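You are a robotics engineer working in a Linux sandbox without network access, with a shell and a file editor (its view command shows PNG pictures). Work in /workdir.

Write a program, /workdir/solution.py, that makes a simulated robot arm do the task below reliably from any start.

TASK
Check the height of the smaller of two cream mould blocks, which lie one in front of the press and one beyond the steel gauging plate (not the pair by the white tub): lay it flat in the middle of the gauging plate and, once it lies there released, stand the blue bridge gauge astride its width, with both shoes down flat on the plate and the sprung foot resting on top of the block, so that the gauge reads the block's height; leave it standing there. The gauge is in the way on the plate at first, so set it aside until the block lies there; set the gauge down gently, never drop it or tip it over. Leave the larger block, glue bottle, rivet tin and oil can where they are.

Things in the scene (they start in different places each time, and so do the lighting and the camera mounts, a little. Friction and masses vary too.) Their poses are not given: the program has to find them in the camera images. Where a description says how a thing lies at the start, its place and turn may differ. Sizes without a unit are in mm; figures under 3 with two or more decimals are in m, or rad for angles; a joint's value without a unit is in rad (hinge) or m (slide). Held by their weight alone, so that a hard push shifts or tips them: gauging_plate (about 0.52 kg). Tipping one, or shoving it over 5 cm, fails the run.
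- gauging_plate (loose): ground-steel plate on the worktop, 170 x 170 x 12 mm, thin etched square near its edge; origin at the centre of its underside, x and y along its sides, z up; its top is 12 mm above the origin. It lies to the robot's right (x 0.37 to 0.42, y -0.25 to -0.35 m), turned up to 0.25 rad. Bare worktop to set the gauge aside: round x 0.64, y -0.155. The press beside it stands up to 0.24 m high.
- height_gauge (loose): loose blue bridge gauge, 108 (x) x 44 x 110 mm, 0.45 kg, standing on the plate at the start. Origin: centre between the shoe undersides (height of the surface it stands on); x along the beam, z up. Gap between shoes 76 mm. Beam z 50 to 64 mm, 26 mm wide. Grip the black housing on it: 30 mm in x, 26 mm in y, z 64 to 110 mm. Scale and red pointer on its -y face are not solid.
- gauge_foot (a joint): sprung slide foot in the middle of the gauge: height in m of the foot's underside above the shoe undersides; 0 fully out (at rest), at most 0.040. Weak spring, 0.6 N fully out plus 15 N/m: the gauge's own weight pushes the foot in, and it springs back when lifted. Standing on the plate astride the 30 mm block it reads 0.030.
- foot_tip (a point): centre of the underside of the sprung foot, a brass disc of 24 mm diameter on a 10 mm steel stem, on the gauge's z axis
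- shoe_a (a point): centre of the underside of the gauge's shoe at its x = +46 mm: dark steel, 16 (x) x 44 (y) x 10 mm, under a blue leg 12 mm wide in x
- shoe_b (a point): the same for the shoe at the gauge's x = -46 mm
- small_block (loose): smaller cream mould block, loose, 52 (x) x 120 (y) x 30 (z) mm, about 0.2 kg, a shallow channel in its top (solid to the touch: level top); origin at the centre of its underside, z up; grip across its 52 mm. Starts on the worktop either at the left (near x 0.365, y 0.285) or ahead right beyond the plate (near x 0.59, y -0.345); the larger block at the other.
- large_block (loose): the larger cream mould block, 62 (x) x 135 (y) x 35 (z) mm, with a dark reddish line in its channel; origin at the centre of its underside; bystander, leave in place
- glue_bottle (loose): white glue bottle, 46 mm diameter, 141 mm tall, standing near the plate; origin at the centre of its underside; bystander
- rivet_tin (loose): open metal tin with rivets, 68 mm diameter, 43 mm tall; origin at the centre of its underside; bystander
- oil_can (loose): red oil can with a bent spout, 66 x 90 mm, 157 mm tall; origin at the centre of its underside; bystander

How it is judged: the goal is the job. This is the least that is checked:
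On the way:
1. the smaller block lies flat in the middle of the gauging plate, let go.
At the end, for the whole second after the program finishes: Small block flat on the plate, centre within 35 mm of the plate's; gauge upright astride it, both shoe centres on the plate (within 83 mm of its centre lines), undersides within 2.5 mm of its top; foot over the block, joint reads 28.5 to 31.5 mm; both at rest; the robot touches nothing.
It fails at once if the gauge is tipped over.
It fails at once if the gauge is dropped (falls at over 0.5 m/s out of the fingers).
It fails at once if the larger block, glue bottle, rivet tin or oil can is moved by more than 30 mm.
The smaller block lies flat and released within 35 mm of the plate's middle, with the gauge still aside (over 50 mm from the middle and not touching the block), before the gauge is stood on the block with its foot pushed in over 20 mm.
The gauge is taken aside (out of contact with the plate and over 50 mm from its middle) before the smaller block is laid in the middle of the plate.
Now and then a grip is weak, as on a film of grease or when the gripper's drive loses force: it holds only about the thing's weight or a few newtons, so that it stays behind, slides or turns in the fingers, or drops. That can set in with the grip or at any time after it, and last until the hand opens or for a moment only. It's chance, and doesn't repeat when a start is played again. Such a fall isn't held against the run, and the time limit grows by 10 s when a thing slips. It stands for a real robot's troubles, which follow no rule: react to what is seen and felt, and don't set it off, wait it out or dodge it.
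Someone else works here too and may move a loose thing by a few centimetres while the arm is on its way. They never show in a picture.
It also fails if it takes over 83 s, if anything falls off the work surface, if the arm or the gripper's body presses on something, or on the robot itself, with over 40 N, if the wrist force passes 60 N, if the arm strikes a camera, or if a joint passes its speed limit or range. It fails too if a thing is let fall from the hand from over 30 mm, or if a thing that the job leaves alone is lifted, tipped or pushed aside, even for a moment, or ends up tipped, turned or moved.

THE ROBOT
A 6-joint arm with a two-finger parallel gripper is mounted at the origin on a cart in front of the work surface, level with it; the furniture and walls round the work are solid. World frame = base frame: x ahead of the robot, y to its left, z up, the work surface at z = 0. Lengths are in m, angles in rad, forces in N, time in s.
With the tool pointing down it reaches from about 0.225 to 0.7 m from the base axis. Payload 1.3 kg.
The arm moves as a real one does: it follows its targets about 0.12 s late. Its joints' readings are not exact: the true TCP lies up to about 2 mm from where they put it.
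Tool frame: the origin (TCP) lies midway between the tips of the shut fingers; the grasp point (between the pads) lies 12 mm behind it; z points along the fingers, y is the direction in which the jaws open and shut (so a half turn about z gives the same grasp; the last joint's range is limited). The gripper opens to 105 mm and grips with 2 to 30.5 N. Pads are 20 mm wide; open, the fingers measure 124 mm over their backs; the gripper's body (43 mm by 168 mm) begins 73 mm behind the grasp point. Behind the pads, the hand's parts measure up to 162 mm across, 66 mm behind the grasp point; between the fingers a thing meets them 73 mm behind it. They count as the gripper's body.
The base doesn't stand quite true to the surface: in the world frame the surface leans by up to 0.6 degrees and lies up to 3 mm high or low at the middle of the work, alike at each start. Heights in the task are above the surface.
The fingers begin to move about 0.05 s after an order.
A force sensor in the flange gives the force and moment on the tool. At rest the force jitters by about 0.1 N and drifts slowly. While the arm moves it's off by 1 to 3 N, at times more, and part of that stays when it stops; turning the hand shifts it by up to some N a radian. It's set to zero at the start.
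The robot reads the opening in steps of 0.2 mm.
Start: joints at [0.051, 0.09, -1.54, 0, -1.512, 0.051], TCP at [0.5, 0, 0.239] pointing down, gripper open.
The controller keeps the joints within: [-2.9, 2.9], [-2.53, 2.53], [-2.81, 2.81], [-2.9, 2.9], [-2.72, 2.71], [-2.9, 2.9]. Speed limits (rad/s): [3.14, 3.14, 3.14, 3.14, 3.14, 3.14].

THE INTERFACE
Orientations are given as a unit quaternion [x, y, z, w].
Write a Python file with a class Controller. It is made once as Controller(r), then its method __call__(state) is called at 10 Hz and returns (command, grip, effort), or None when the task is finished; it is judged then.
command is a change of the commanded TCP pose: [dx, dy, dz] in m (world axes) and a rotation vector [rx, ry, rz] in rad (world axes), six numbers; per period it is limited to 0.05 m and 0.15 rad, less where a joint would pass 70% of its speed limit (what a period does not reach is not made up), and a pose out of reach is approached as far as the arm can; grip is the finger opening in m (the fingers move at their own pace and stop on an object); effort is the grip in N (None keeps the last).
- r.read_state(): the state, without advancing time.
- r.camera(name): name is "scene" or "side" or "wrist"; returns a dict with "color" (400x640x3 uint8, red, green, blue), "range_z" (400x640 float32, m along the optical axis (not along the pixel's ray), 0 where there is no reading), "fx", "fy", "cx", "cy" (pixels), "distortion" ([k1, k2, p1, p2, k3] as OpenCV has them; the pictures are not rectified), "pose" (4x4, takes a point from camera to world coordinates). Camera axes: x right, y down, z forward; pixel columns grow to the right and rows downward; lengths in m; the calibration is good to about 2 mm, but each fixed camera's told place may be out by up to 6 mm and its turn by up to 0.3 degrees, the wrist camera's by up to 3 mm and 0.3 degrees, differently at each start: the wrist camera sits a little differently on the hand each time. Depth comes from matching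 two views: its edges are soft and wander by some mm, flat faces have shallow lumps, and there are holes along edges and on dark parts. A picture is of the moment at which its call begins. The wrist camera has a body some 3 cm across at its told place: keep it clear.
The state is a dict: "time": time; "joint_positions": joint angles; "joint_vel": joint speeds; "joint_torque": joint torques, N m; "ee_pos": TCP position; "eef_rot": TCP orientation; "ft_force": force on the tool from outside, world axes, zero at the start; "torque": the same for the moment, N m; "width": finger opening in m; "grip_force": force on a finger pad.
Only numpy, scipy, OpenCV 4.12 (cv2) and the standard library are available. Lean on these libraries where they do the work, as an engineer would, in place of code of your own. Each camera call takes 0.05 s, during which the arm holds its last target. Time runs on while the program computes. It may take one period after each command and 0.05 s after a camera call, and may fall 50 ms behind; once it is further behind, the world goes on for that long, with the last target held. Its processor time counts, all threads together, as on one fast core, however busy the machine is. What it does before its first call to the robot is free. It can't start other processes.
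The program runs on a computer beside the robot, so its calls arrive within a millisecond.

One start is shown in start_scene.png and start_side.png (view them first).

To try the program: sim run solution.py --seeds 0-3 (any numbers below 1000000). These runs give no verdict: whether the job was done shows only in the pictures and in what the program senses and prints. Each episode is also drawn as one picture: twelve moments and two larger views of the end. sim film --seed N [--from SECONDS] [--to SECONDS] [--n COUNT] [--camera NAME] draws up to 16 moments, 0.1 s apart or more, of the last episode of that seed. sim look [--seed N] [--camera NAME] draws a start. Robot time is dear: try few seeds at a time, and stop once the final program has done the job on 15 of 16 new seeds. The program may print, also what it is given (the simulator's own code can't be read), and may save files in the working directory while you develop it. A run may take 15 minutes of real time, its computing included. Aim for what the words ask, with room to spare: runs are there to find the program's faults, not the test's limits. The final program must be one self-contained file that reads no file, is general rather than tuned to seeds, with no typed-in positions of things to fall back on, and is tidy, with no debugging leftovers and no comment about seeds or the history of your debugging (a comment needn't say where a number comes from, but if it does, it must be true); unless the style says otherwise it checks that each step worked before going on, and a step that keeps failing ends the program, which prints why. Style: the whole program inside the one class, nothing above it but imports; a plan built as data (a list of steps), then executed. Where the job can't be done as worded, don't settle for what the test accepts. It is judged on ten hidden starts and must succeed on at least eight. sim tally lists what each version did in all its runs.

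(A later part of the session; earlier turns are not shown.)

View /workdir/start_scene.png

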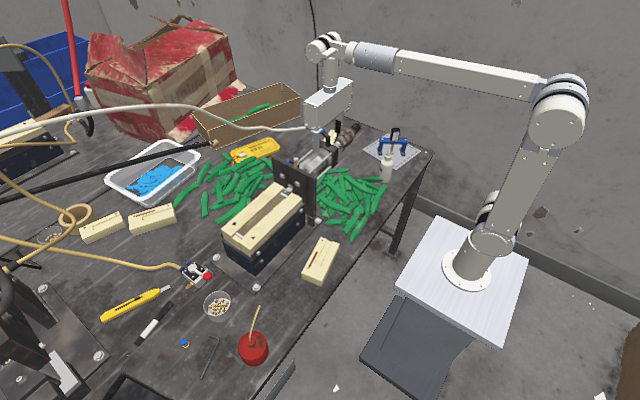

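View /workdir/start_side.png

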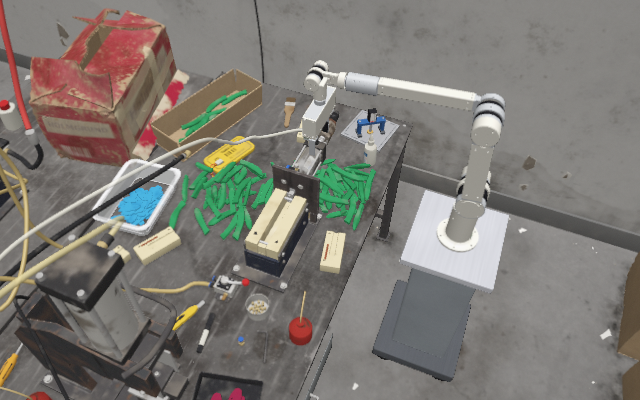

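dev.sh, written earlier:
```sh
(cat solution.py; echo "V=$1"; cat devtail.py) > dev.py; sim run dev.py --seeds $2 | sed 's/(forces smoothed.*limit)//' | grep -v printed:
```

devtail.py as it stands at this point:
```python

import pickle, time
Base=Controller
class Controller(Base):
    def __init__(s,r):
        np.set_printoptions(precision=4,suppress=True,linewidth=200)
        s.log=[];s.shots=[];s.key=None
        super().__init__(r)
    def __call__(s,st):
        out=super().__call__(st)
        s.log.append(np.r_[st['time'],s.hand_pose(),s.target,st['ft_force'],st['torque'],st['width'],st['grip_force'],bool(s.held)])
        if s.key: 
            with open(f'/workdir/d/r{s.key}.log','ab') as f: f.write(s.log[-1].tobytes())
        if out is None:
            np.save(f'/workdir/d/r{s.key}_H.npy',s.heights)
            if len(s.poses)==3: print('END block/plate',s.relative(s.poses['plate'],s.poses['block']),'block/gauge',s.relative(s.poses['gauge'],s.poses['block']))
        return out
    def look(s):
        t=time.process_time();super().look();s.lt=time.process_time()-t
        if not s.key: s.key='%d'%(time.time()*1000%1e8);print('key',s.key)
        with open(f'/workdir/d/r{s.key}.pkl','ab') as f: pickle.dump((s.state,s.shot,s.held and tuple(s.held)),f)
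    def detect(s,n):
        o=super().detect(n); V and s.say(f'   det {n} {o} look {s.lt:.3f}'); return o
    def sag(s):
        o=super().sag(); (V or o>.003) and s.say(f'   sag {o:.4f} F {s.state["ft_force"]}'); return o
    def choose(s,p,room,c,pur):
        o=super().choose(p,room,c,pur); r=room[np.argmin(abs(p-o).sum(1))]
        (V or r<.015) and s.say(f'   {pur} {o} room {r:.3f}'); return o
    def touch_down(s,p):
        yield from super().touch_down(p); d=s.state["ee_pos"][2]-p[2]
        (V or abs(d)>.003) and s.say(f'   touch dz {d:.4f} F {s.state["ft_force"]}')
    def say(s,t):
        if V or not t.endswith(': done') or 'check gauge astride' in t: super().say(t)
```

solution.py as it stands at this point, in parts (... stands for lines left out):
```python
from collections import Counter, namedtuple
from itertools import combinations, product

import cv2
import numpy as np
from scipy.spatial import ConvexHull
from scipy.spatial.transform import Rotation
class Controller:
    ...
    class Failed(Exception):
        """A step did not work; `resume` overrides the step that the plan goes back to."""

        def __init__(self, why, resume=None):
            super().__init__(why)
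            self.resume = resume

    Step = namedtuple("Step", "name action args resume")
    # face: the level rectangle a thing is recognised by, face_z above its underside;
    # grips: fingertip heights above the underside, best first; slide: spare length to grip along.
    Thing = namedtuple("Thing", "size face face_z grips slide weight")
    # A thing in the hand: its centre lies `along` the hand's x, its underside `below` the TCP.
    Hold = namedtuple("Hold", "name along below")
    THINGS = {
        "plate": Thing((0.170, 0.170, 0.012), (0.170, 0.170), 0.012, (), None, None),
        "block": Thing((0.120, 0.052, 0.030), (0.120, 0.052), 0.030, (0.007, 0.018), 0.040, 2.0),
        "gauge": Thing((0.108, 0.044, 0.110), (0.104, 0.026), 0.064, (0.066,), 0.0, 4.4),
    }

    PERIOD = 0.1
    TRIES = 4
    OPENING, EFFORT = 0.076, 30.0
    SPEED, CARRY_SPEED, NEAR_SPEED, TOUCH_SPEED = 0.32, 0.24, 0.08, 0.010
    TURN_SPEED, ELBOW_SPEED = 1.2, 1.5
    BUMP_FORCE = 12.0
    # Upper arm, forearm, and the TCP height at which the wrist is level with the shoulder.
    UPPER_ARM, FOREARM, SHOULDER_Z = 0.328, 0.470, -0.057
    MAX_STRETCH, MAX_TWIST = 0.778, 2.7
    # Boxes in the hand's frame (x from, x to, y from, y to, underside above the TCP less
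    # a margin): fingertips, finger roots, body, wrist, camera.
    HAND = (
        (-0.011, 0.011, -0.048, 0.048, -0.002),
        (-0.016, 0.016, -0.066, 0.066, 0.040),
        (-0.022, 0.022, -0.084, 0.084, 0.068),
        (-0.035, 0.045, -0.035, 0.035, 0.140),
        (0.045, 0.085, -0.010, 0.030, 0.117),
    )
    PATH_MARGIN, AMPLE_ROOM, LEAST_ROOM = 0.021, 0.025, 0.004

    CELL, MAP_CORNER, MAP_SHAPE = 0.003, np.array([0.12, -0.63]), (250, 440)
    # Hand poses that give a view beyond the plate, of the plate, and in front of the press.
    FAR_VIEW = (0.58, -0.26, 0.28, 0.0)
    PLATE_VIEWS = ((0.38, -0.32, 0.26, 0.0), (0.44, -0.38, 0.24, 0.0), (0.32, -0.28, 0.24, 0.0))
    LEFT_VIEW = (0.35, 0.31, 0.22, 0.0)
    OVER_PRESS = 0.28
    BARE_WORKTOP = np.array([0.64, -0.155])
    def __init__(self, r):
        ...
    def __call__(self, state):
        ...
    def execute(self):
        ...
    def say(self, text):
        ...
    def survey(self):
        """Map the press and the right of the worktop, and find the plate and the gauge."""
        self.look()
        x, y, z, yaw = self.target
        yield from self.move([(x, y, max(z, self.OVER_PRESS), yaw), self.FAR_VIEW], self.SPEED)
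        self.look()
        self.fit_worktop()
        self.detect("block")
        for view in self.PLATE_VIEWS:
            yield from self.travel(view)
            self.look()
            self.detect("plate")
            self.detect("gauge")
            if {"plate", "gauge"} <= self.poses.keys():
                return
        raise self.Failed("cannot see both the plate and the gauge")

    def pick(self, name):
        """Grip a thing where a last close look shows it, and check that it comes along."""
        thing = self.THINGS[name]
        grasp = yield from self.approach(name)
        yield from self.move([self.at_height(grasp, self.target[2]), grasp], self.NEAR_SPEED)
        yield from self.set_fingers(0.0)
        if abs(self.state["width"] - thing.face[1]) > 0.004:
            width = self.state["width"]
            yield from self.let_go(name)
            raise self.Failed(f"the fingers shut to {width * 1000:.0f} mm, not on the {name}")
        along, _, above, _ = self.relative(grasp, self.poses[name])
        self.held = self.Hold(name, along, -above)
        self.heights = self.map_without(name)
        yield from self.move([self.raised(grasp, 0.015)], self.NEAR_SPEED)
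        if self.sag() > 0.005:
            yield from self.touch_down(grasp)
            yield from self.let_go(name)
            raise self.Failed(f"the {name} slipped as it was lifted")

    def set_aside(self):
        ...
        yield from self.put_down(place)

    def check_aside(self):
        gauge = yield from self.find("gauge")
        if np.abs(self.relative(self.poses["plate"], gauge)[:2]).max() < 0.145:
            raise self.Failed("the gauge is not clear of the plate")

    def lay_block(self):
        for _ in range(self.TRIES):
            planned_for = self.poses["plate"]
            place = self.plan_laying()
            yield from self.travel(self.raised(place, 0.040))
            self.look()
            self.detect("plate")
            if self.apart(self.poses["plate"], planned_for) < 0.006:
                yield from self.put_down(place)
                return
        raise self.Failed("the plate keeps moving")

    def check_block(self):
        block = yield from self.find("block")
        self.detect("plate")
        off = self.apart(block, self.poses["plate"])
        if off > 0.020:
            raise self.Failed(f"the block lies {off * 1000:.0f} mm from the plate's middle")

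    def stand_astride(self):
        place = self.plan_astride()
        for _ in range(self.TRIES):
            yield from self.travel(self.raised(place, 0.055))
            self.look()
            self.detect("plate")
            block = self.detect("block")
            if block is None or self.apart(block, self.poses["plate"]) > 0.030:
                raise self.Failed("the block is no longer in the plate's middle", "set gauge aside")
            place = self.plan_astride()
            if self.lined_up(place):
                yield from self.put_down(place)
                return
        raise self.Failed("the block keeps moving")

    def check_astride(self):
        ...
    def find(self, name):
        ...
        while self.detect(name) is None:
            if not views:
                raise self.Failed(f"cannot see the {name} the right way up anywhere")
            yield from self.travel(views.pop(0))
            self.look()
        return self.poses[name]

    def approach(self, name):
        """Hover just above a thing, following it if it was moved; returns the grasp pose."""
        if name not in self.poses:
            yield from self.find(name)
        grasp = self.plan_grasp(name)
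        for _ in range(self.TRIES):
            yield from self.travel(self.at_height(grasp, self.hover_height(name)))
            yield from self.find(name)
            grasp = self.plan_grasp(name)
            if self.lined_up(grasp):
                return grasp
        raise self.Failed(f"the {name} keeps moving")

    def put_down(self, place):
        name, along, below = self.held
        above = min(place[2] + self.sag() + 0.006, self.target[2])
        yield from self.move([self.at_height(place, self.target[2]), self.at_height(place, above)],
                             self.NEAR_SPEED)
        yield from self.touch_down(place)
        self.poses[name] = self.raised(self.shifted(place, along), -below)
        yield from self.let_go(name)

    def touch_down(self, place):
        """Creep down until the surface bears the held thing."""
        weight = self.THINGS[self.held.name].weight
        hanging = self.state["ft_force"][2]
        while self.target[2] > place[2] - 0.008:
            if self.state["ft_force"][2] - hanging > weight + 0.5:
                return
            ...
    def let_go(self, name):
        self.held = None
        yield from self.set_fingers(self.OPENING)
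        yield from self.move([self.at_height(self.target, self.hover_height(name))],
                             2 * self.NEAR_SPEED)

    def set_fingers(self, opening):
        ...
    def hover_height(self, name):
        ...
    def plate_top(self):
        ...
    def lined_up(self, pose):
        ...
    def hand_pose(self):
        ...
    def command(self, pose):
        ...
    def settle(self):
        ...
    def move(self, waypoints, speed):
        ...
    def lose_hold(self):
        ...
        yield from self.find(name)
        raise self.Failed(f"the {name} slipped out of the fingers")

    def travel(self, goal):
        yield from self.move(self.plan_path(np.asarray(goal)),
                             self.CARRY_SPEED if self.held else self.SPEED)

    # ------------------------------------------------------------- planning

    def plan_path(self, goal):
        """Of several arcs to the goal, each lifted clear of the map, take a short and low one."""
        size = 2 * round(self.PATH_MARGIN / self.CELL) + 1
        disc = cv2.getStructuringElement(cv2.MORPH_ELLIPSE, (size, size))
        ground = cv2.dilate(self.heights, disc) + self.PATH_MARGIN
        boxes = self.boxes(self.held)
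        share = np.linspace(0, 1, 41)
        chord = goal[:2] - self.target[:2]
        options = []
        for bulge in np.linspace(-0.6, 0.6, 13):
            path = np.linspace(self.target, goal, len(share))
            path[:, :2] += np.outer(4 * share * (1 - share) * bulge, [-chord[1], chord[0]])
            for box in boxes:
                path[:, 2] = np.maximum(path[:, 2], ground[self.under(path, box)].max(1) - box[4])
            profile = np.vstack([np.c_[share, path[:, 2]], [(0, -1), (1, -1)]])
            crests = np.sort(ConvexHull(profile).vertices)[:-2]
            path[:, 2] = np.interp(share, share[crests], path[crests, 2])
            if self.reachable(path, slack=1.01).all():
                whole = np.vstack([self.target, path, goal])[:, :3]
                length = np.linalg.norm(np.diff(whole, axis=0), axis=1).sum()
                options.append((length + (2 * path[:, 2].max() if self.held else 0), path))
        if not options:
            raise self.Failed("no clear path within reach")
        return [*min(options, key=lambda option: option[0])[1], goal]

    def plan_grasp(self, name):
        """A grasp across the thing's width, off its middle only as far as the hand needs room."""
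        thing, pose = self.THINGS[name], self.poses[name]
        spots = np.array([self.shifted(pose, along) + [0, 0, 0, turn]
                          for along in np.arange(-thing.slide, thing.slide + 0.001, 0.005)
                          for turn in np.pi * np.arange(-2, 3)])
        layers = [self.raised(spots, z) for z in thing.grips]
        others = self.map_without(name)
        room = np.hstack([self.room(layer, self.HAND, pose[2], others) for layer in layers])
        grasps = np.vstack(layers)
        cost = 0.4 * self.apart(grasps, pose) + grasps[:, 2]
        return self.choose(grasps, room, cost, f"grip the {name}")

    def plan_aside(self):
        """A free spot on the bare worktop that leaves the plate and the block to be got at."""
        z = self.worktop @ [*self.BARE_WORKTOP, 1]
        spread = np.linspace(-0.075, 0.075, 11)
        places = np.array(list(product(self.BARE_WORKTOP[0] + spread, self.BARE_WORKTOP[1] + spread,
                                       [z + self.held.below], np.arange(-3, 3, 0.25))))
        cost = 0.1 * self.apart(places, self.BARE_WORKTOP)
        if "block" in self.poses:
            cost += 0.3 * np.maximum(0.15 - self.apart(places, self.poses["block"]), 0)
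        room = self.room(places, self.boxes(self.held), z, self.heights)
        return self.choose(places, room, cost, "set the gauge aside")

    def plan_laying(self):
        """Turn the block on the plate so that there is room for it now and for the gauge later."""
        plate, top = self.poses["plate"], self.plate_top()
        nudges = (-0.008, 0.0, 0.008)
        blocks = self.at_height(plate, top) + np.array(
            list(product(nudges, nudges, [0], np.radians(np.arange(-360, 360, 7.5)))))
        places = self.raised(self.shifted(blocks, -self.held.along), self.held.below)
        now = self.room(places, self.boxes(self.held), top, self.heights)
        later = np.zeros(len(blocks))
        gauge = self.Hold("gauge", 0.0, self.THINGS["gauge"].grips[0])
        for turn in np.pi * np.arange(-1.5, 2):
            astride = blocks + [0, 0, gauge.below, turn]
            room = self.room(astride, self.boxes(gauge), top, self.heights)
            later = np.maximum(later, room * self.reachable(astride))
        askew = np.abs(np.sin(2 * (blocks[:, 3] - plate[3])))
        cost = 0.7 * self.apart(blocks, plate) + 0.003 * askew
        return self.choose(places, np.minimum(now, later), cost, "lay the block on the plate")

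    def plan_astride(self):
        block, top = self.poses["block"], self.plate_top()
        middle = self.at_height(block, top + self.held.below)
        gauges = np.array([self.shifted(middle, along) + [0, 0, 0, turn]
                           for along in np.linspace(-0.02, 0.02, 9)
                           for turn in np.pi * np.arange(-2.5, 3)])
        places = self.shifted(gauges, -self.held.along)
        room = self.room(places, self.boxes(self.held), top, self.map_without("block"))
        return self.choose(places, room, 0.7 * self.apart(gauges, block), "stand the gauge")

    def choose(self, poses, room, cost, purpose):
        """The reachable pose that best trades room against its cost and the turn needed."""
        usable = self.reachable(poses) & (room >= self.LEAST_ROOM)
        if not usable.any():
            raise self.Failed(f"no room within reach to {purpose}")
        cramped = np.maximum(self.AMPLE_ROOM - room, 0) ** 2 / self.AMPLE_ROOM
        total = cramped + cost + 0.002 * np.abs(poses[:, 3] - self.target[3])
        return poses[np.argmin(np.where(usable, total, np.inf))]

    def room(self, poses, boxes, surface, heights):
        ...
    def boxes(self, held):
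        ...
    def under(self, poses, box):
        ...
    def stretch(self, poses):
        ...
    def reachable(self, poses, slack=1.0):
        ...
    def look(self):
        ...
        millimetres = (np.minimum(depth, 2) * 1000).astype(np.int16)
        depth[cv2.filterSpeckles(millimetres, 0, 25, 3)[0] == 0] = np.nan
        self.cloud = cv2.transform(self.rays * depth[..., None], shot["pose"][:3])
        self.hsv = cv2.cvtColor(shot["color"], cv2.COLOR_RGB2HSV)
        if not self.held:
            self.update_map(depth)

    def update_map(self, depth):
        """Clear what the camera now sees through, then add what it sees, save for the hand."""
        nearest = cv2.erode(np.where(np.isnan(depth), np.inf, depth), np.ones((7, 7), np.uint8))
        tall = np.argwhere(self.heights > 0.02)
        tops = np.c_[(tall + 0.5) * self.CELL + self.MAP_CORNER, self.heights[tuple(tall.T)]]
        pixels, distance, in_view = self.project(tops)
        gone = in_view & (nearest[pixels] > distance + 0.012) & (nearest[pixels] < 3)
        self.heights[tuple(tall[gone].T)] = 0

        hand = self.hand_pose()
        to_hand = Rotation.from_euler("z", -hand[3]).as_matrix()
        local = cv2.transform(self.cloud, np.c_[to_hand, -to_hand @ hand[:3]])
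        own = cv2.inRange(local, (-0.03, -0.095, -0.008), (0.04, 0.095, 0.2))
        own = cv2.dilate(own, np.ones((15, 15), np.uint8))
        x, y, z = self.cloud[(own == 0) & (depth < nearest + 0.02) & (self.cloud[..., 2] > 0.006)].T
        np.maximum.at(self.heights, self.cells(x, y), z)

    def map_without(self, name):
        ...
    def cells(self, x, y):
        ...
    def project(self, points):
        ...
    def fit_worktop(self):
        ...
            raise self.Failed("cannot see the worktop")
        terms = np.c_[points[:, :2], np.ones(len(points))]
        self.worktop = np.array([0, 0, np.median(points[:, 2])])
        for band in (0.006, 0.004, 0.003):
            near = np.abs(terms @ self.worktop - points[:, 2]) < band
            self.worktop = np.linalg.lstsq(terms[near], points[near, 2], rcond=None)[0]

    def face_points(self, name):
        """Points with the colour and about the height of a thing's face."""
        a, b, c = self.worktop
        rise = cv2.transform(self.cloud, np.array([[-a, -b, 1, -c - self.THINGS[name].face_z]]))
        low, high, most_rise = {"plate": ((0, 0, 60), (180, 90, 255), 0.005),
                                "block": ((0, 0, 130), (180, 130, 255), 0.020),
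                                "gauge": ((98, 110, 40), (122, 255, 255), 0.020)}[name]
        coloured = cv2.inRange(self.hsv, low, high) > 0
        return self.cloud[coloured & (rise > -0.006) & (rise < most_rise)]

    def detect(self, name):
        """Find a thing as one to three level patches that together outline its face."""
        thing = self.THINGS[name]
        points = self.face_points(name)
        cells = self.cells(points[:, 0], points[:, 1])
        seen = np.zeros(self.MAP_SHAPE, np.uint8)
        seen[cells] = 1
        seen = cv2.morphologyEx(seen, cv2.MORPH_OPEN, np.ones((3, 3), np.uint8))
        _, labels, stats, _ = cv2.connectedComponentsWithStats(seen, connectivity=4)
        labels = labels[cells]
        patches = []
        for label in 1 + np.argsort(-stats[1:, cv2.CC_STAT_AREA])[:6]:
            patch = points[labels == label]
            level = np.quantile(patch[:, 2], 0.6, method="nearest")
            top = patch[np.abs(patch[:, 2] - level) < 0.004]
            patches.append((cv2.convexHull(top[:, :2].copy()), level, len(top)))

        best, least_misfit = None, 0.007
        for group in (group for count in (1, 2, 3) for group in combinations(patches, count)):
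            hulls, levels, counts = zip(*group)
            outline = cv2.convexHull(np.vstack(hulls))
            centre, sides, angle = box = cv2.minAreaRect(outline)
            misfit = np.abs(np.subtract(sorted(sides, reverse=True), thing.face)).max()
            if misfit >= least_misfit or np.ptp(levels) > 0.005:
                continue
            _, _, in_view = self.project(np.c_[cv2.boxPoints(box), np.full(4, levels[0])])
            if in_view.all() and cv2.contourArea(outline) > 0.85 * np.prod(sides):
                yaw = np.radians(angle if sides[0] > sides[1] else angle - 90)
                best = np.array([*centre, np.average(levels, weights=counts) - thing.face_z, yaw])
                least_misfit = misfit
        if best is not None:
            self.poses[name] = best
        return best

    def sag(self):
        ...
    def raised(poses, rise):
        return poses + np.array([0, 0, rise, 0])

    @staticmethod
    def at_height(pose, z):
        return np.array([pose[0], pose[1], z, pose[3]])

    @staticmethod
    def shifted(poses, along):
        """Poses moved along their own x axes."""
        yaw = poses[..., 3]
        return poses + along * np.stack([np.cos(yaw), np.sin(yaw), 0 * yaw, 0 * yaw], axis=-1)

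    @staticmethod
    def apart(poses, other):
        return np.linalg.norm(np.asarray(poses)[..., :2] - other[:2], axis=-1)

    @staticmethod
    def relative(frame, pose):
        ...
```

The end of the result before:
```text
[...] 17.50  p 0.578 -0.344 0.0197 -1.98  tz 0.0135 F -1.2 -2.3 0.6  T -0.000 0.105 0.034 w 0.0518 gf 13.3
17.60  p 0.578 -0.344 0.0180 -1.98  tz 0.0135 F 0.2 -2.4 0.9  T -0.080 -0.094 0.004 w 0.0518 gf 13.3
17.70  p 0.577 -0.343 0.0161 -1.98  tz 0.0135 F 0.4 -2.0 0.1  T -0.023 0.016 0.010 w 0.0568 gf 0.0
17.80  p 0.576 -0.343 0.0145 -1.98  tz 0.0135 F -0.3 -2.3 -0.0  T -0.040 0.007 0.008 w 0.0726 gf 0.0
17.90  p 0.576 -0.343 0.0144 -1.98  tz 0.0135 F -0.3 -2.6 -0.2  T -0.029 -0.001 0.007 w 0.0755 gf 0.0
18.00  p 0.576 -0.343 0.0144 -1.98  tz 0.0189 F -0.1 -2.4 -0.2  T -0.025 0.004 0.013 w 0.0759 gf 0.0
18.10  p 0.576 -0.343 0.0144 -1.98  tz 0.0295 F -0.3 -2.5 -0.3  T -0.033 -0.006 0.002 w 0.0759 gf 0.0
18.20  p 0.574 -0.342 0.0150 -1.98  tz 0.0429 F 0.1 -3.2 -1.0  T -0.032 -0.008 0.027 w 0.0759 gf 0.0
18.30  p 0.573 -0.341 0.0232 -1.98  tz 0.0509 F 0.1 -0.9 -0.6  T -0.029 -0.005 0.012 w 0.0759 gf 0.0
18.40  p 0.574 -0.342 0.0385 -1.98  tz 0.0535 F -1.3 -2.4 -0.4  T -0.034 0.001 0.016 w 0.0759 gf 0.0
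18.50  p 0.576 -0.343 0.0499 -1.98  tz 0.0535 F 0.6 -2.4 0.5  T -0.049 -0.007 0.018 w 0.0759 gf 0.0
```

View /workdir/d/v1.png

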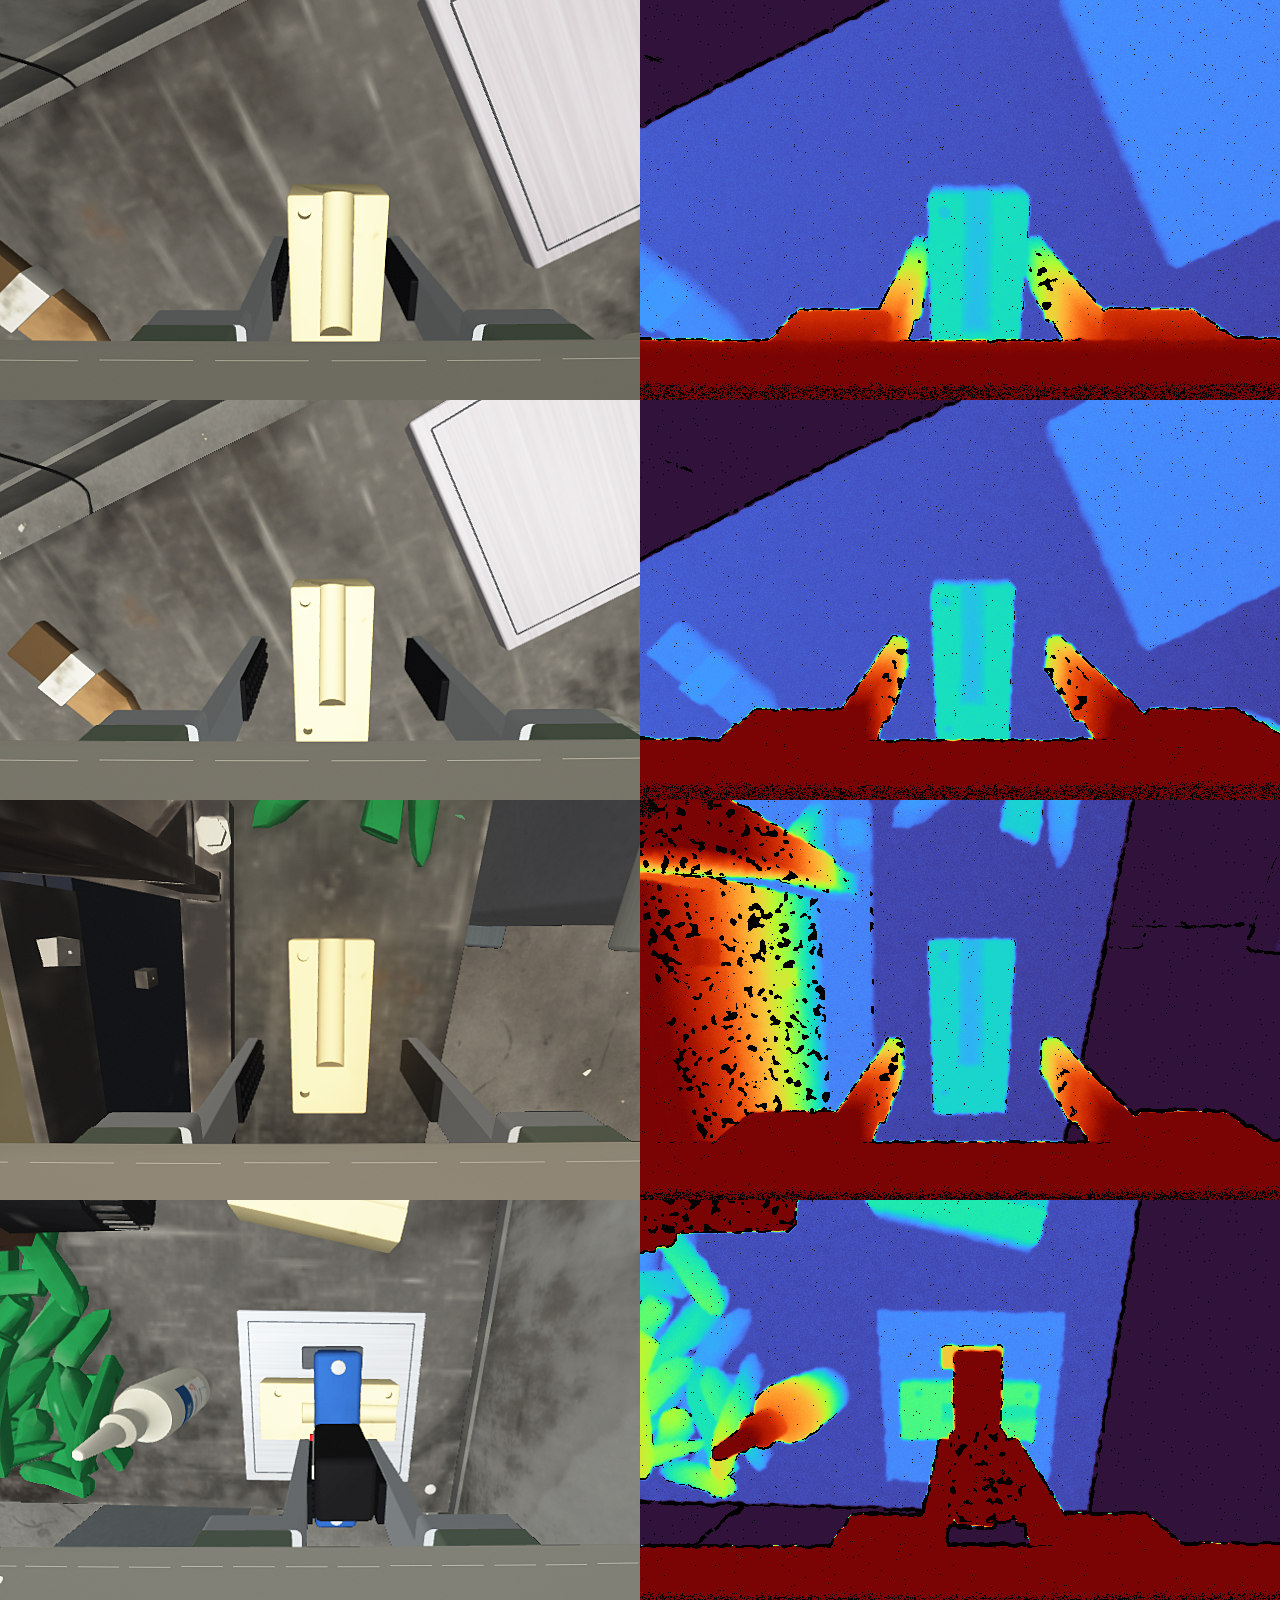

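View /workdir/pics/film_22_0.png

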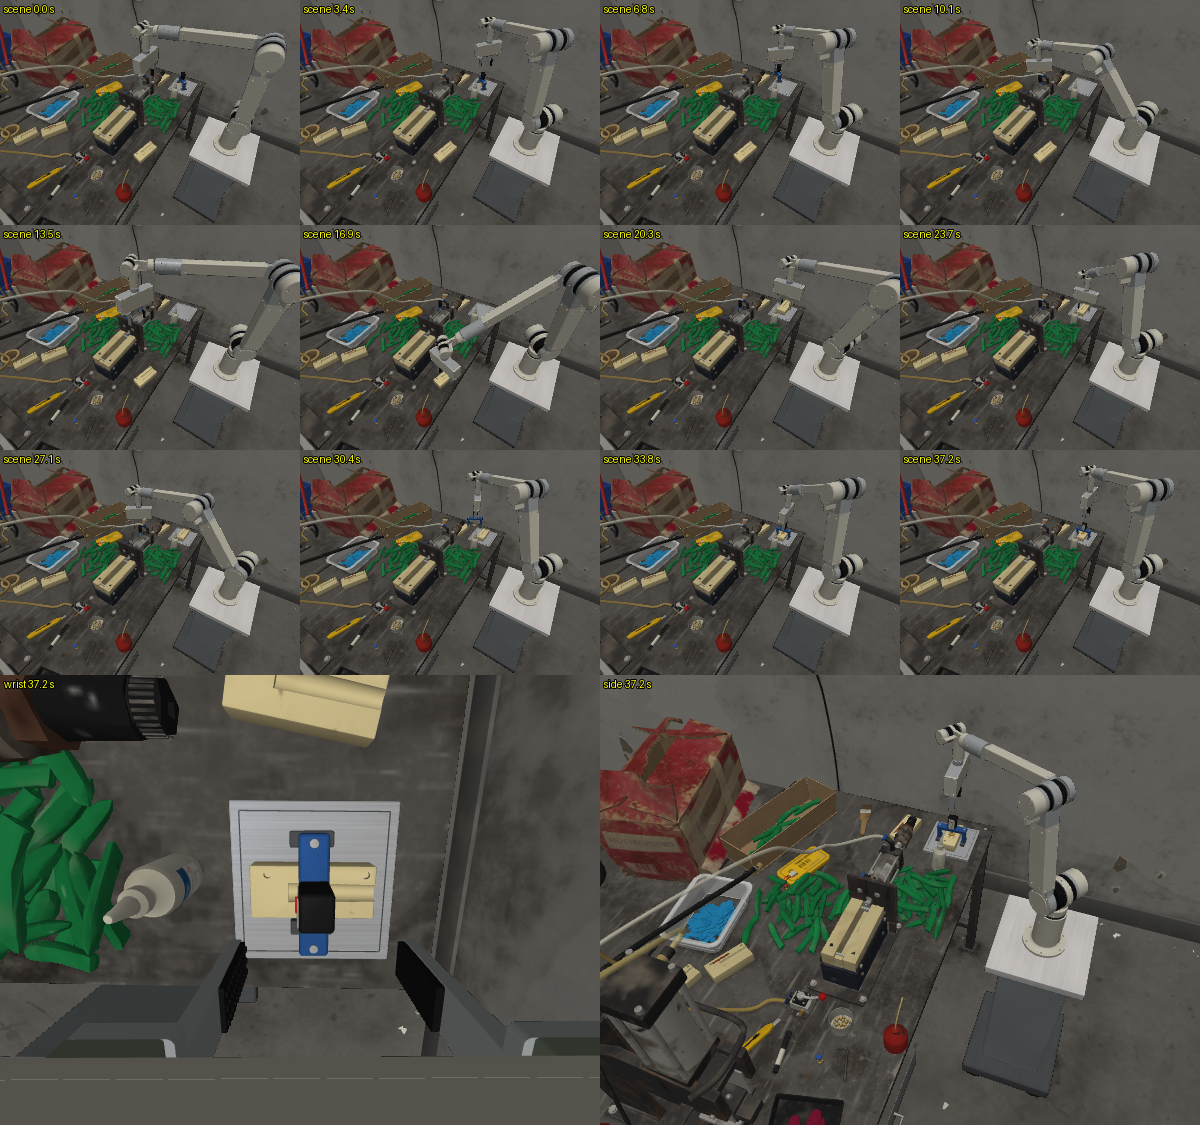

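```bash
cd /workdir; cat > p2.py <<'E'
s=open('solution.py').read()
def rep(a,b):
    global s
    assert s.count(a)>=1,a
    s=s.replace(a,b)
def fn(name,new):
    global s
    i=s.index('    def '+name+'(');j=min(k for k in (s.find('\n    def ',i),s.find('\n    # ---',i),s.find('\n    @',i)) if k>0)
    s=s[:i]+new.lstrip('\n')+s[j:]
i=s.index("    # Boxes in the hand's frame");j=s.index("    PATH_MARGIN")
s=s[:i]+'''    # Boxes in the hand's frame: x from, x to, y from, y to, underside above the TCP less a margin.
    SHUT_FINGERS = np.array([(-0.011, 0.011, -0.010, 0.010, -0.002),
                             (-0.016, 0.016, -0.028, 0.028, 0.040)])
    BODY = (-0.022, 0.022, -0.084, 0.084, 0.068)
    WRIST = (-0.035, 0.045, -0.035, 0.035, 0.140)
    CAMERA = (0.045, 0.085, -0.010, 0.030, 0.117)
'''+s[j:]
rep("PATH_MARGIN, AMPLE_ROOM, LEAST_ROOM = 0.021, 0.025, 0.004","PATH_MARGIN, PATH_HEADROOM = 0.021, 0.027\n    AMPLE_ROOM, LEAST_ROOM = 0.025, 0.004")
rep("disc) + self.PATH_MARGIN","disc) + self.PATH_HEADROOM")
rep("OPENING, EFFORT = 0.076, 30.0","OPENING, WIDEST, EFFORT = 0.076, 0.105, 30.0")
rep("0.32, 0.24, 0.08, 0.010","0.28, 0.22, 0.06, 0.010")
rep("import Counter, namedtuple","import Counter, deque, namedtuple")
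rep('''        if self.sag() > 0.005:
            yield from self.touch_down(grasp)
            yield from self.let_go(name)
            raise self.Failed(f"the {name} slipped as it was lifted")
''','''        sag, tilt = self.measure_hold()
        if sag > 0.006 or self.state["grip_force"] < 0.7 * self.EFFORT:
            yield from self.touch_down(grasp, tilt)
            yield from self.let_go(name)
            raise self.Failed(f"the grip gave way as the {name} was lifted")
''')
rep('''        block = yield from self.find("block")
        self.detect("plate")
        off = self.apart(block, self.poses["plate"])
''','''        block = yield from self.find("block")
        plate = yield from self.find("plate")
        off = self.apart(block, plate)
''')
fn('lay_block','''
    def lay_block(self):
        place = self.plan_laying()
        for _ in range(self.TRIES):
            yield from self.travel(self.raised(place, 0.040))
            self.measure_hold()
            self.detect("plate")
            place = self.plan_laying()
            if self.lined_up(place):
                yield from self.put_down(place)
                return
        raise self.Failed("cannot line the block up with the plate")
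''')
rep('''0.055))
            self.look()''','''0.055))
            self.measure_hold()''')
rep('"the block keeps moving"','"cannot line the gauge up with the block"')
rep('f"the {name} keeps moving"','f"cannot line the hand up with the {name}"')
rep('''        self.detect("plate")
        self.detect("block")
        across, along, _, turn = self.relative(gauge, self.poses["block"])
''','''        block = yield from self.find("block")
        self.detect("plate")
        if self.apart(block, self.poses["plate"]) > 0.032:
            raise self.Failed("the block is off the plate's middle", "lift gauge off plate")
        across, along, _, turn = self.relative(gauge, block)
''')
fn('approach','''
    def approach(self, name):
        """Hover just above a thing, following it if it was moved; returns the grasp pose."""
        if name not in self.poses:
            yield from self.find(name)
        grasp, self.grip = self.plan_grasp(name)
        for _ in range(self.TRIES):
            yield from self.travel(self.hovering(grasp, name))
            yield from self.find(name)
            grasp, self.grip = self.plan_grasp(name)
            if self.lined_up(grasp):
                return grasp
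        raise self.Failed(f"cannot line the hand up with the {name}")
''')
fn('put_down','''
    def put_down(self, place):
        sag, tilt = self.measure_hold()
        name, along, below = self.held
        above = min(place[2] + sag + 0.006, self.target[2])
        yield from self.move([self.at_height(place, self.target[2]), self.at_height(place, above)],
                             self.NEAR_SPEED)
        yield from self.touch_down(place, tilt)
        self.poses[name] = self.raised(self.shifted(place, along), -below)
        yield from self.let_go(name)
''')
fn('touch_down','''
    def touch_down(self, place, tilt):
        """Creep down until the surface bears the held thing, pressing it level if it is tilted."""
        load = self.THINGS[self.held.name].weight + (8.0 if tilt > 0.05 else 1.5)
        hanging = self.state["ft_force"][2]
        while self.state["ft_force"][2] - hanging < load and self.target[2] > place[2] - 0.009:
            yield self.command(self.raised(self.target, -self.TOUCH_SPEED * self.PERIOD))
        yield self.command(self.at_height(self.target, self.state["ee_pos"][2] - 0.002))
''')
rep('''[self.at_height(self.target, self.hover_height(name))],
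                             2 * self.NEAR_SPEED)''',"[self.hovering(self.target, name)], 2 * self.NEAR_SPEED)")
fn('hover_height','''
    def hovering(self, pose, name):
        """The pose raised clear of a thing, and far enough for the camera to see all of it."""
        top = self.poses[name][2] + self.THINGS[name].size[2]
        return self.at_height(pose, top + 0.022 + self.apart(pose, self.poses[name]))
''')
i=s.index("    def move(");j=s.index("    # ------------------------------------------------------------- planning")
s=s[:i]+'''    def trajectory(self, waypoints, speed):
        """One pose per period along straight lines with rounded corners."""
        corners = np.vstack([self.target, *waypoints])
        path = np.vstack([np.linspace(a, b, 8) for a, b in zip(corners, corners[1:])])
        elbow = np.arccos(np.clip(
            (self.stretch(path) ** 2 - self.UPPER_ARM ** 2 - self.FOREARM ** 2)
            / (2 * self.UPPER_ARM * self.FOREARM), -1, 1))
        legs = np.diff(path, axis=0)
        times = np.r_[0, np.cumsum(np.max([np.linalg.norm(legs[:, :3], axis=1) / speed,
                                           np.abs(legs[:, 3]) / self.TURN_SPEED,
                                           np.abs(np.diff(elbow)) / self.ELBOW_SPEED], axis=0))]
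        ticks = np.arange(self.PERIOD, times[-1] + 3 * self.PERIOD, self.PERIOD)
        windows = ticks[:, None] - self.PERIOD * np.arange(3)
        return np.column_stack([np.interp(windows, times, axis).mean(1) for axis in path.T])

    def move(self, waypoints, speed, watch_sag=False):
        """Follow waypoints, backing off from a bump and rising with a load that slides down."""
        recent = deque([(self.target, self.state["ft_force"])], maxlen=5)
        sag = lift = 0.0
        for count, pose in enumerate(self.trajectory(waypoints, speed), 1):
            if watch_sag and count % 3 == 0:
                sag, _ = self.measure_hold()
            lift = np.clip(sag, lift, lift + 0.008)
            yield self.command(self.raised(pose, lift))
            if self.held and self.state["width"] < self.THINGS[self.held.name].face[1] - 0.008:
                yield from self.lose_hold()
            earlier_pose, earlier_force = recent[0]
            if np.linalg.norm(self.state["ft_force"] - earlier_force) > self.BUMP_FORCE:
                for retreat in np.linspace(self.target, earlier_pose, 5)[1:]:
                    yield self.command(retreat)
                yield from self.settle()
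                raise self.Failed("the hand met something")
            recent.append((self.target, self.state["ft_force"]))
        yield from self.settle()

    def lose_hold(self):
        name, self.held = self.held.name, None
        self.poses[name] = self.at_height(self.hand_pose(), self.poses[name][2])
        yield from self.move([self.raised(self.target, 0.04)], self.SPEED)
        yield from self.set_fingers(self.OPENING)
        self.say(f"the {name} fell; looking for it")
        yield from self.find(name)
        raise self.Failed(f"the {name} slipped out of the fingers")

    def travel(self, goal):
        speed = self.CARRY_SPEED if self.held else self.SPEED
        yield from self.move(self.plan_path(np.asarray(goal)), speed, watch_sag=bool(self.held))

'''+s[j:]
rep("boxes = self.boxes(self.held)","boxes = self.boxes(self.held, max(self.grip, self.OPENING))")
fn('plan_grasp','''
    def plan_grasp(self, name):
        """Pose and opening for a grasp across a thing's width, as central as there is room for."""
        thing, pose = self.THINGS[name], self.poses[name]
        others = self.map_without(name)
        grasps, rooms, openings = [], [], []
        for z, across in product(thing.grips, thing.drags):
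            opening = min(self.OPENING + 2 * abs(across), self.WIDEST)
            row = np.array([self.shifted(pose, along, across) + [0, 0, z, turn]
                            for along in np.arange(-thing.slide, thing.slide + 0.001, 0.005)
                            for turn in np.pi * np.arange(-2, 3)])
            grasps.extend(row)
            rooms.extend(self.room(row, self.boxes(None, opening), pose[2], others))
            openings.extend([opening] * len(row))
        grasps, rooms, openings = map(np.array, (grasps, rooms, openings))
        cost = 0.4 * self.apart(grasps, pose) + grasps[:, 2] + 0.1 * openings
        best = self.choose(grasps, rooms, cost, f"grip the {name}")
        return grasps[best], openings[best]
''')
rep('return self.choose(places, room, cost, "set the gauge aside")','return places[self.choose(places, room, cost, "set the gauge aside")]')
rep('return self.choose(places, np.minimum(now, later), cost, "lay the block on the plate")','return places[self.choose(places, np.minimum(now, later), cost, "lay the block")]')
rep('return self.choose(places, room, 0.7 * self.apart(gauges, block), "stand the gauge")','return places[self.choose(places, room, 0.7 * self.apart(gauges, block), "stand the gauge")]')
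rep('"""The reachable pose that best trades room against its cost and the turn needed."""','"""Index of the reachable pose that best trades room against cost and further motion."""')
rep('''        total = cramped + cost + 0.002 * np.abs(poses[:, 3] - self.target[3])
        return poses[np.argmin(np.where(usable, total, np.inf))]''','''        motion = 0.002 * np.abs(poses[:, 3] - self.target[3]) + 0.003 * ~self.lined_up(poses)
        return np.argmin(np.where(usable, cramped + cost + motion, np.inf))''')
fn('lined_up','''
    def lined_up(self, poses):
        turn = np.abs(poses[..., 3] - self.target[3])
        return (self.apart(poses, self.target) < 0.008) & (turn < 0.1)
''')
fn('boxes','''
    def boxes(self, held, opening=OPENING):
        """The hand's boxes, and that of the thing it holds."""
        fingers = self.SHUT_FINGERS + [0, 0, -opening / 2, opening / 2, 0]
        boxes = [*fingers, self.BODY, self.WRIST, self.CAMERA]
        if held:
            x, y, _ = np.divide(self.THINGS[held.name].size, 2)
            boxes.append((held.along - x, held.along + x, -y, y, -held.below))
        return boxes
''')
i=s.index("    # face: the level");j=s.index("    PERIOD =")
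s=s[:i]+'''    # A thing in the hand: its centre lies `along` the hand's x, its underside `below` the TCP.
    Hold = namedtuple("Hold", "name along below")
    # A thing is recognised by a level rectangle, its `face`, `face_z` above its underside and
    # within an HSV range. It may be gripped with the fingertips at any height in `grips`, up to
    # `slide` along from its middle, and any of `drags` to one side, so that shutting pulls it over.
    Thing = namedtuple("Thing", "size face face_z colour weight grips slide drags",
                       defaults=(None, (), 0.0, (0.0,)))
    THINGS = {
        "plate": Thing(size=(0.170, 0.170, 0.012), face=(0.170, 0.170), face_z=0.012,
                       colour=((0, 0, 60), (180, 90, 255))),
        "block": Thing(size=(0.120, 0.052, 0.030), face=(0.120, 0.052), face_z=0.030,
                       colour=((0, 0, 130), (180, 130, 255)), weight=2.0, grips=(0.007, 0.018),
                       slide=0.040, drags=(-0.016, -0.008, 0.0, 0.008, 0.016)),
        "gauge": Thing(size=(0.108, 0.044, 0.110), face=(0.104, 0.026), face_z=0.064,
                       colour=((98, 110, 40), (122, 255, 255)), weight=4.4, grips=(0.064,)),
    }

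'''+s[j:]
fn('face_points','''
    def face_points(self, name):
        """Points with the colour and about the height of a thing's face."""
        thing = self.THINGS[name]
        a, b, c = self.worktop
        rise = cv2.transform(self.cloud, np.array([[-a, -b, 1, -c - thing.face_z]]))
        most_rise = 0.005 if name == "plate" else 0.020
        coloured = cv2.inRange(self.hsv, *thing.colour) > 0
        return self.cloud[coloured & (rise > -0.006) & (rise < most_rise)]
''')
rep('''        hand = self.hand_pose()
        to_hand = Rotation.from_euler("z", -hand[3]).as_matrix()
        local = cv2.transform(self.cloud, np.c_[to_hand, -to_hand @ hand[:3]])
        own = cv2.inRange(local,''','''        own = cv2.inRange(self.cloud_in_hand_frame(),''')
rep('''    def update_map(''','''    def cloud_in_hand_frame(self):
        hand = self.hand_pose()
        to_hand = Rotation.from_euler("z", -hand[3]).as_matrix()
        return cv2.transform(self.cloud, np.c_[to_hand, -to_hand @ hand[:3]])

    def update_map(''')
fn('sag','''
    def measure_hold(self):
        """See how the held thing sits: note its shift, return its lowest corner's sag and its tilt."""
        thing = self.THINGS[self.held.name]
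        self.look()
        x, y, z = cv2.split(self.cloud_in_hand_frame())
        inset = thing.face[1] / 2 - np.abs(y)
        on_face = ((cv2.inRange(self.hsv, *thing.colour) > 0) & (inset > 0.005) & (inset < 0.013)
                   & (np.abs(x) < 0.11) & (np.abs(z + self.held.below - thing.face_z) < 0.032))
        if on_face.sum() < 100:
            return 0.032, 0.0
        profile = np.c_[x[on_face], z[on_face]]
        line = cv2.fitLine(profile * 1000, cv2.DIST_L1, 0, 0.01, 0.001).ravel()
        ahead, middle = line[:2] * np.copysign(1, line[0]), line[2:] / 1000
        up = np.array([-ahead[1], ahead[0]])
        end = np.quantile((profile - middle) @ ahead, 0.995)
        underside = middle + (end - thing.face[0] / 2) * ahead - thing.face_z * up
        self.held = self.held._replace(along=underside[0])
        lowest = underside[1] - abs(ahead[1]) * thing.size[0] / 2
        return max(-lowest - self.held.below, 0.0), abs(np.arcsin(ahead[1]))
''')
rep('''    def shifted(poses, along):
        """Poses moved along their own x axes."""
        yaw = poses[..., 3]
        return poses + along * np.stack([np.cos(yaw), np.sin(yaw), 0 * yaw, 0 * yaw], axis=-1)
''','''    def shifted(poses, along, across=0.0):
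        """Poses moved along their own x and y axes."""
        step = complex(along, across) * np.exp(1j * poses[..., 3:])
        return poses + step.real * [1, 0, 0, 0] + step.imag * [0, 1, 0, 0]
''')
open('solution.py','w').write(s)
s=open('devtail.py').read()
fn('sag','''
    def measure_hold(s):
        o=super().measure_hold(); (V or o[0]>.004) and s.say(f'   sag {o[0]:.4f} tilt {o[1]:.3f} along {s.held.along:.4f} gf {s.state["grip_force"]:.1f}'); return o
''')
rep("r=room[np.argmin(abs(p-o).sum(1))]","r=room[o]");rep("{pur} {o}","{pur} {p[o]}");rep("touch_down(s,p)","touch_down(s,p,t)");rep("touch_down(p)","touch_down(p,t)")
rep("V and s.say(f'   det","(V or (o is None and n in s.poses)) and s.say(f'   det")
open('devtail.py','w').write(s)
E
python3 p2.py; sh dev.sh 1 1-1;  sh dev.sh 0 3-5; df -h . | tail -1
```

```text
seed 1: stopped at 35.20 s: the program stopped with an error, or used up its computing time (35.2 s)
  peaks : {'wrist_N': 7.54, 'joint_speed': 0.44}
    Traceback (most recent call last):
      File "/workdir/dev.py", line 663, in __call__
        out=super().__call__(st)
      File "/workdir/dev.py", line 98, in __call__
        return next(self.commands, None)
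      File "/workdir/dev.py", line 108, in execute
        yield from step.action(*step.args)
      File "/workdir/dev.py", line 194, in stand_astride
        yield from self.travel(self.raised(place, 0.055))
      File "/workdir/dev.py", line 363, in travel
        yield from self.move(self.plan_path(np.asarray(goal)), speed, watch_sag=bool(self.held))
      File "/workdir/dev.py", line 338, in move
        sag, _ = self.measure_hold()
                 ~~~~~~~~~~~~~~~~~^^
      File "/workdir/dev.py", line 678, in measure_hold
        o=super().measure_hold(); (V or o[0]>.004) and s.say(f'   sag {o[0]:.4f} tilt {o[1]:.3f} along {s.held.along:.4f} gf {s.state["grip_force"]:.1f}'); return o
      File "/workdir/dev.py", line 612, in measure_hold
        self.look()
        ~~~~~~~~~^^
      File "/workdir/dev.py", line 674, in look
        with open(f'/workdir/d/r{s.key}.pkl','ab') as f: pickle.dump((s.state,s.shot,s.held and tuple(s.held)),f)
                                                         ~~~~~~~~~~~^^^^^^^^^^^^^^^^^^^^^^^^^^^^^^^^^^^^^^^^^^^^^
    OSError: [Errno 27] File too large
    key 88591809
      1.6 s     det block None look 0.012
      2.9 s     det plate [ 0.4016 -0.3398  0.0017  1.5137] look 0.011
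      2.9 s     det gauge [ 0.3885 -0.3329  0.0133 -1.5223] look 0.011
      2.9 s  survey: done
      2.9 s     grip the gauge [ 0.3885 -0.3329  0.0773 -1.5223] room 0.068
      4.8 s     det gauge [ 0.3915 -0.3334  0.0131 -1.5126] look 0.013
      4.8 s     grip the gauge [ 0.3915 -0.3334  0.0771 -1.5126] room 0.067
      7.6 s     sag 0.0016 tilt 0.004 along 0.0015 gf 30.0
      7.6 s  lift gauge off plate: done
      7.6 s     set the gauge aside [ 0.64   -0.155   0.0661 -2.75  ] room 0.022
      7.8 s     sag 0.0016 tilt 0.006 along 0.0013 gf 30.0
      8.2 s     sag 0.0017 tilt 0.005 along 0.0019 gf 30.0
      8.6 s     sag 0.0014 tilt 0.002 along 0.0016 gf 30.0
      8.9 s     sag 0.0015 tilt 0.004 along 0.0014 gf 30.0
      9.2 s     sag 0.0016 tilt 0.004 along 0.0010 gf 30.0
      9.6 s     sag 0.0017 tilt 0.002 along -0.0000 gf 30.0
      9.9 s     sag 0.0017 tilt 0.008 along 0.0012 gf 30.0
     10.5 s     sag 0.0017 tilt 0.007 along 0.0012 gf 30.0
     12.3 s     touch dz 0.0006 F [-8.9897  6.9265  6.765 ]
     13.9 s  set gauge aside: done
     13.9 s     det gauge [ 0.6417 -0.1579  0.0014  0.3836] look 0.014
     13.9 s  check gauge aside: done
     13.9 s     det block None look 0.016
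     17.1 s     det block [ 0.3677  0.2282 -0.0009 -1.5037] look 0.013
     17.1 s     grip the block [ 0.3677  0.2282  0.0061 -1.5037] room 0.018
     18.9 s     det block [ 0.3712  0.2267 -0.001  -1.5047] look 0.011
     18.9 s     grip the block [ 0.3632  0.2262  0.006  -1.5047] room 0.021
     21.4 s     sag 0.0000 tilt 0.001 along 0.0017 gf 30.0
     21.4 s  pick block: done
     21.4 s     lay the block [ 0.4017 -0.3381  0.0207 -1.6279] room 0.071
     21.6 s     sag 0.0000 tilt 0.003 along 0.0016 gf 30.0
     21.9 s     sag 0.0000 tilt 0.001 along 0.0016 gf 30.0
     22.3 s     sag 0.0000 tilt 0.000 along 0.0015 gf 30.0
     22.6 s     sag 0.0000 tilt 0.003 along 0.0014 gf 30.0
     23.0 s     sag 0.0000 tilt 0.002 along 0.0015 gf 30.0
     23.4 s     sag 0.0000 tilt 0.001 along 0.0015 gf 30.0
     23.7 s     sag 0.0000 tilt 0.000 along 0.0016 gf 30.0
     24.1 s     sag 0.0000 tilt 0.001 along 0.0015 gf 30.0
     24.4 s     sag 0.0000 tilt 0.002 along 0.0014 gf 30.0
     24.8 s     sag 0.0000 tilt 0.004 along 0.0015 gf 30.0
     25.1 s     sag 0.0000 tilt 0.003 along 0.0013 gf 30.0
     25.4 s     sag 0.0000 tilt 0.003 along 0.0014 gf 30.0
     25.8 s     sag 0.0000 tilt 0.001 along 0.0015 gf 30.0
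     25.8 s     det plate [ 0.4068 -0.3405  0.0014 -0.057 ] look 0.007
     25.8 s     lay the block [ 0.4069 -0.339   0.0204 -1.6278] room 0.070
     25.8 s     sag 0.0000 tilt 0.001 along 0.0016 gf 30.0
     28.4 s     touch dz -0.0036 F [-7.9218  2.4556  7.4717]
     29.7 s  lay block on plate: done
     29.7 s     det block [ 0.4104 -0.3402  0.0129  1.5256] look 0.013
     29.7 s     det plate [ 0.4067 -0.3397  0.0013  1.5125] look 0.012
     29.7 s  check block: done
     29.7 s     grip the gauge [ 0.6417 -0.1579  0.0654 -2.758 ] room 0.032
     31.7 s     det gauge [ 0.6424 -0.1577  0.0014  0.3939] look 0.016
     31.7 s     grip the gauge [ 0.6424 -0.1577  0.0654 -2.7477] room 0.029
     34.5 s     sag 0.0013 tilt 0.010 along 0.0021 gf 30.0
     34.5 s  fetch gauge: done
     34.5 s     stand the gauge [ 0.4125 -0.3403  0.0773 -3.1868] room 0.066
     34.8 s     sag 0.0013 tilt 0.011 along 0.0025 gf 30.0
seed 1 drawn, picture: /workdir/pics/film_23_1.png
1 run
seed 3: stopped at 37.20 s: the program stopped with an error, or used up its computing time (37.2 s)
  peaks : {'wrist_N': 12.2, 'joint_speed': 0.36}; upsets: ['small_block was moved 25 mm at 1.4 s']
    Traceback (most recent call last):
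      File "/workdir/dev.py", line 663, in __call__
        out=super().__call__(st)
      File "/workdir/dev.py", line 98, in __call__
        return next(self.commands, None)
      File "/workdir/dev.py", line 108, in execute
        yield from step.action(*step.args)
      File "/workdir/dev.py", line 209, in check_astride
        block = yield from self.find("block")
                ^^^^^^^^^^^^^^^^^^^^^^^^^^^^^
      File "/workdir/dev.py", line 228, in find
        self.look()
        ~~~~~~~~~^^
      File "/workdir/dev.py", line 674, in look
        with open(f'/workdir/d/r{s.key}.pkl','ab') as f: pickle.dump((s.state,s.shot,s.held and tuple(s.held)),f)
                                                         ~~~~~~~~~~~^^^^^^^^^^^^^^^^^^^^^^^^^^^^^^^^^^^^^^^^^^^^^
    OSError: [Errno 27] File too large
    key 88631370
     14.5 s     grip the block [ 0.5784 -0.3324  0.0078 -1.9815] room 0.011
     15.9 s     grip the block [ 0.5782 -0.3372  0.0085 -1.9726] room 0.015
seed 4: stopped at 34.20 s: the program stopped with an error, or used up its computing time (34.2 s)
  peaks : {'wrist_N': 6.28, 'joint_speed': 0.39}
    Traceback (most recent call last):
      File "/workdir/dev.py", line 663, in __call__
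        out=super().__call__(st)
      File "/workdir/dev.py", line 98, in __call__
        return next(self.commands, None)
      File "/workdir/dev.py", line 108, in execute
        yield from step.action(*step.args)
      File "/workdir/dev.py", line 194, in stand_astride
        yield from self.travel(self.raised(place, 0.055))
      File "/workdir/dev.py", line 363, in travel
        yield from self.move(self.plan_path(np.asarray(goal)), speed, watch_sag=bool(self.held))
      File "/workdir/dev.py", line 338, in move
        sag, _ = self.measure_hold()
                 ~~~~~~~~~~~~~~~~~^^
      File "/workdir/dev.py", line 678, in measure_hold
        o=super().measure_hold(); (V or o[0]>.004) and s.say(f'   sag {o[0]:.4f} tilt {o[1]:.3f} along {s.held.along:.4f} gf {s.state["grip_force"]:.1f}'); return o
      File "/workdir/dev.py", line 612, in measure_hold
        self.look()
        ~~~~~~~~~^^
      File "/workdir/dev.py", line 674, in look
        with open(f'/workdir/d/r{s.key}.pkl','ab') as f: pickle.dump((s.state,s.shot,s.held and tuple(s.held)),f)
                                                         ~~~~~~~~~~~^^^^^^^^^^^^^^^^^^^^^^^^^^^^^^^^^^^^^^^^^^^^^
    OSError: [Errno 27] File too large
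    key 88631846
     16.1 s     grip the block [0.3734 0.3247 0.002  1.5439] room 0.012
     18.0 s     grip the block [0.3729 0.3238 0.0023 1.5493] room 0.012
     27.8 s     touch dz -0.0031 F [ 3.1949 -0.4302  5.4708]
seed 5: stopped at 29.21 s: the program stopped with an error, or used up its computing time (29.21 s, 0.11 s of it while the program computed)
  peaks : {'wrist_N': 6.59, 'joint_speed': 0.32}
    Traceback (most recent call last):
      File "/workdir/dev.py", line 663, in __call__
        out=super().__call__(st)
      File "/workdir/dev.py", line 98, in __call__
        return next(self.commands, None)
      File "/workdir/dev.py", line 108, in execute
        yield from step.action(*step.args)
      File "/workdir/dev.py", line 175, in lay_block
        yield from self.travel(self.raised(place, 0.040))
      File "/workdir/dev.py", line 363, in travel
        yield from self.move(self.plan_path(np.asarray(goal)), speed, watch_sag=bool(self.held))
      File "/workdir/dev.py", line 338, in move
        sag, _ = self.measure_hold()
                 ~~~~~~~~~~~~~~~~~^^
      File "/workdir/dev.py", line 678, in measure_hold
        o=super().measure_hold(); (V or o[0]>.004) and s.say(f'   sag {o[0]:.4f} tilt {o[1]:.3f} along {s.held.along:.4f} gf {s.state["grip_force"]:.1f}'); return o
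      File "/workdir/dev.py", line 612, in measure_hold
        self.look()
        ~~~~~~~~~^^
      File "/workdir/dev.py", line 674, in look
        with open(f'/workdir/d/r{s.key}.pkl','ab') as f: pickle.dump((s.state,s.shot,s.held and tuple(s.held)),f)
                                                         ~~~~~~~~~~~^^^^^^^^^^^^^^^^^^^^^^^^^^^^^^^^^^^^^^^^^^^^^
    OSError: [Errno 27] File too large
    key 88632085
     26.7 s     det plate None look 0.005
seed 3 drawn, picture: /workdir/pics/film_26_3.png
seed 4 drawn, picture: /workdir/pics/film_26_4.png
seed 5 drawn, picture: /workdir/pics/film_26_5.png
3 run
/dev/vda        252G  3.0G   79G   4% /
```

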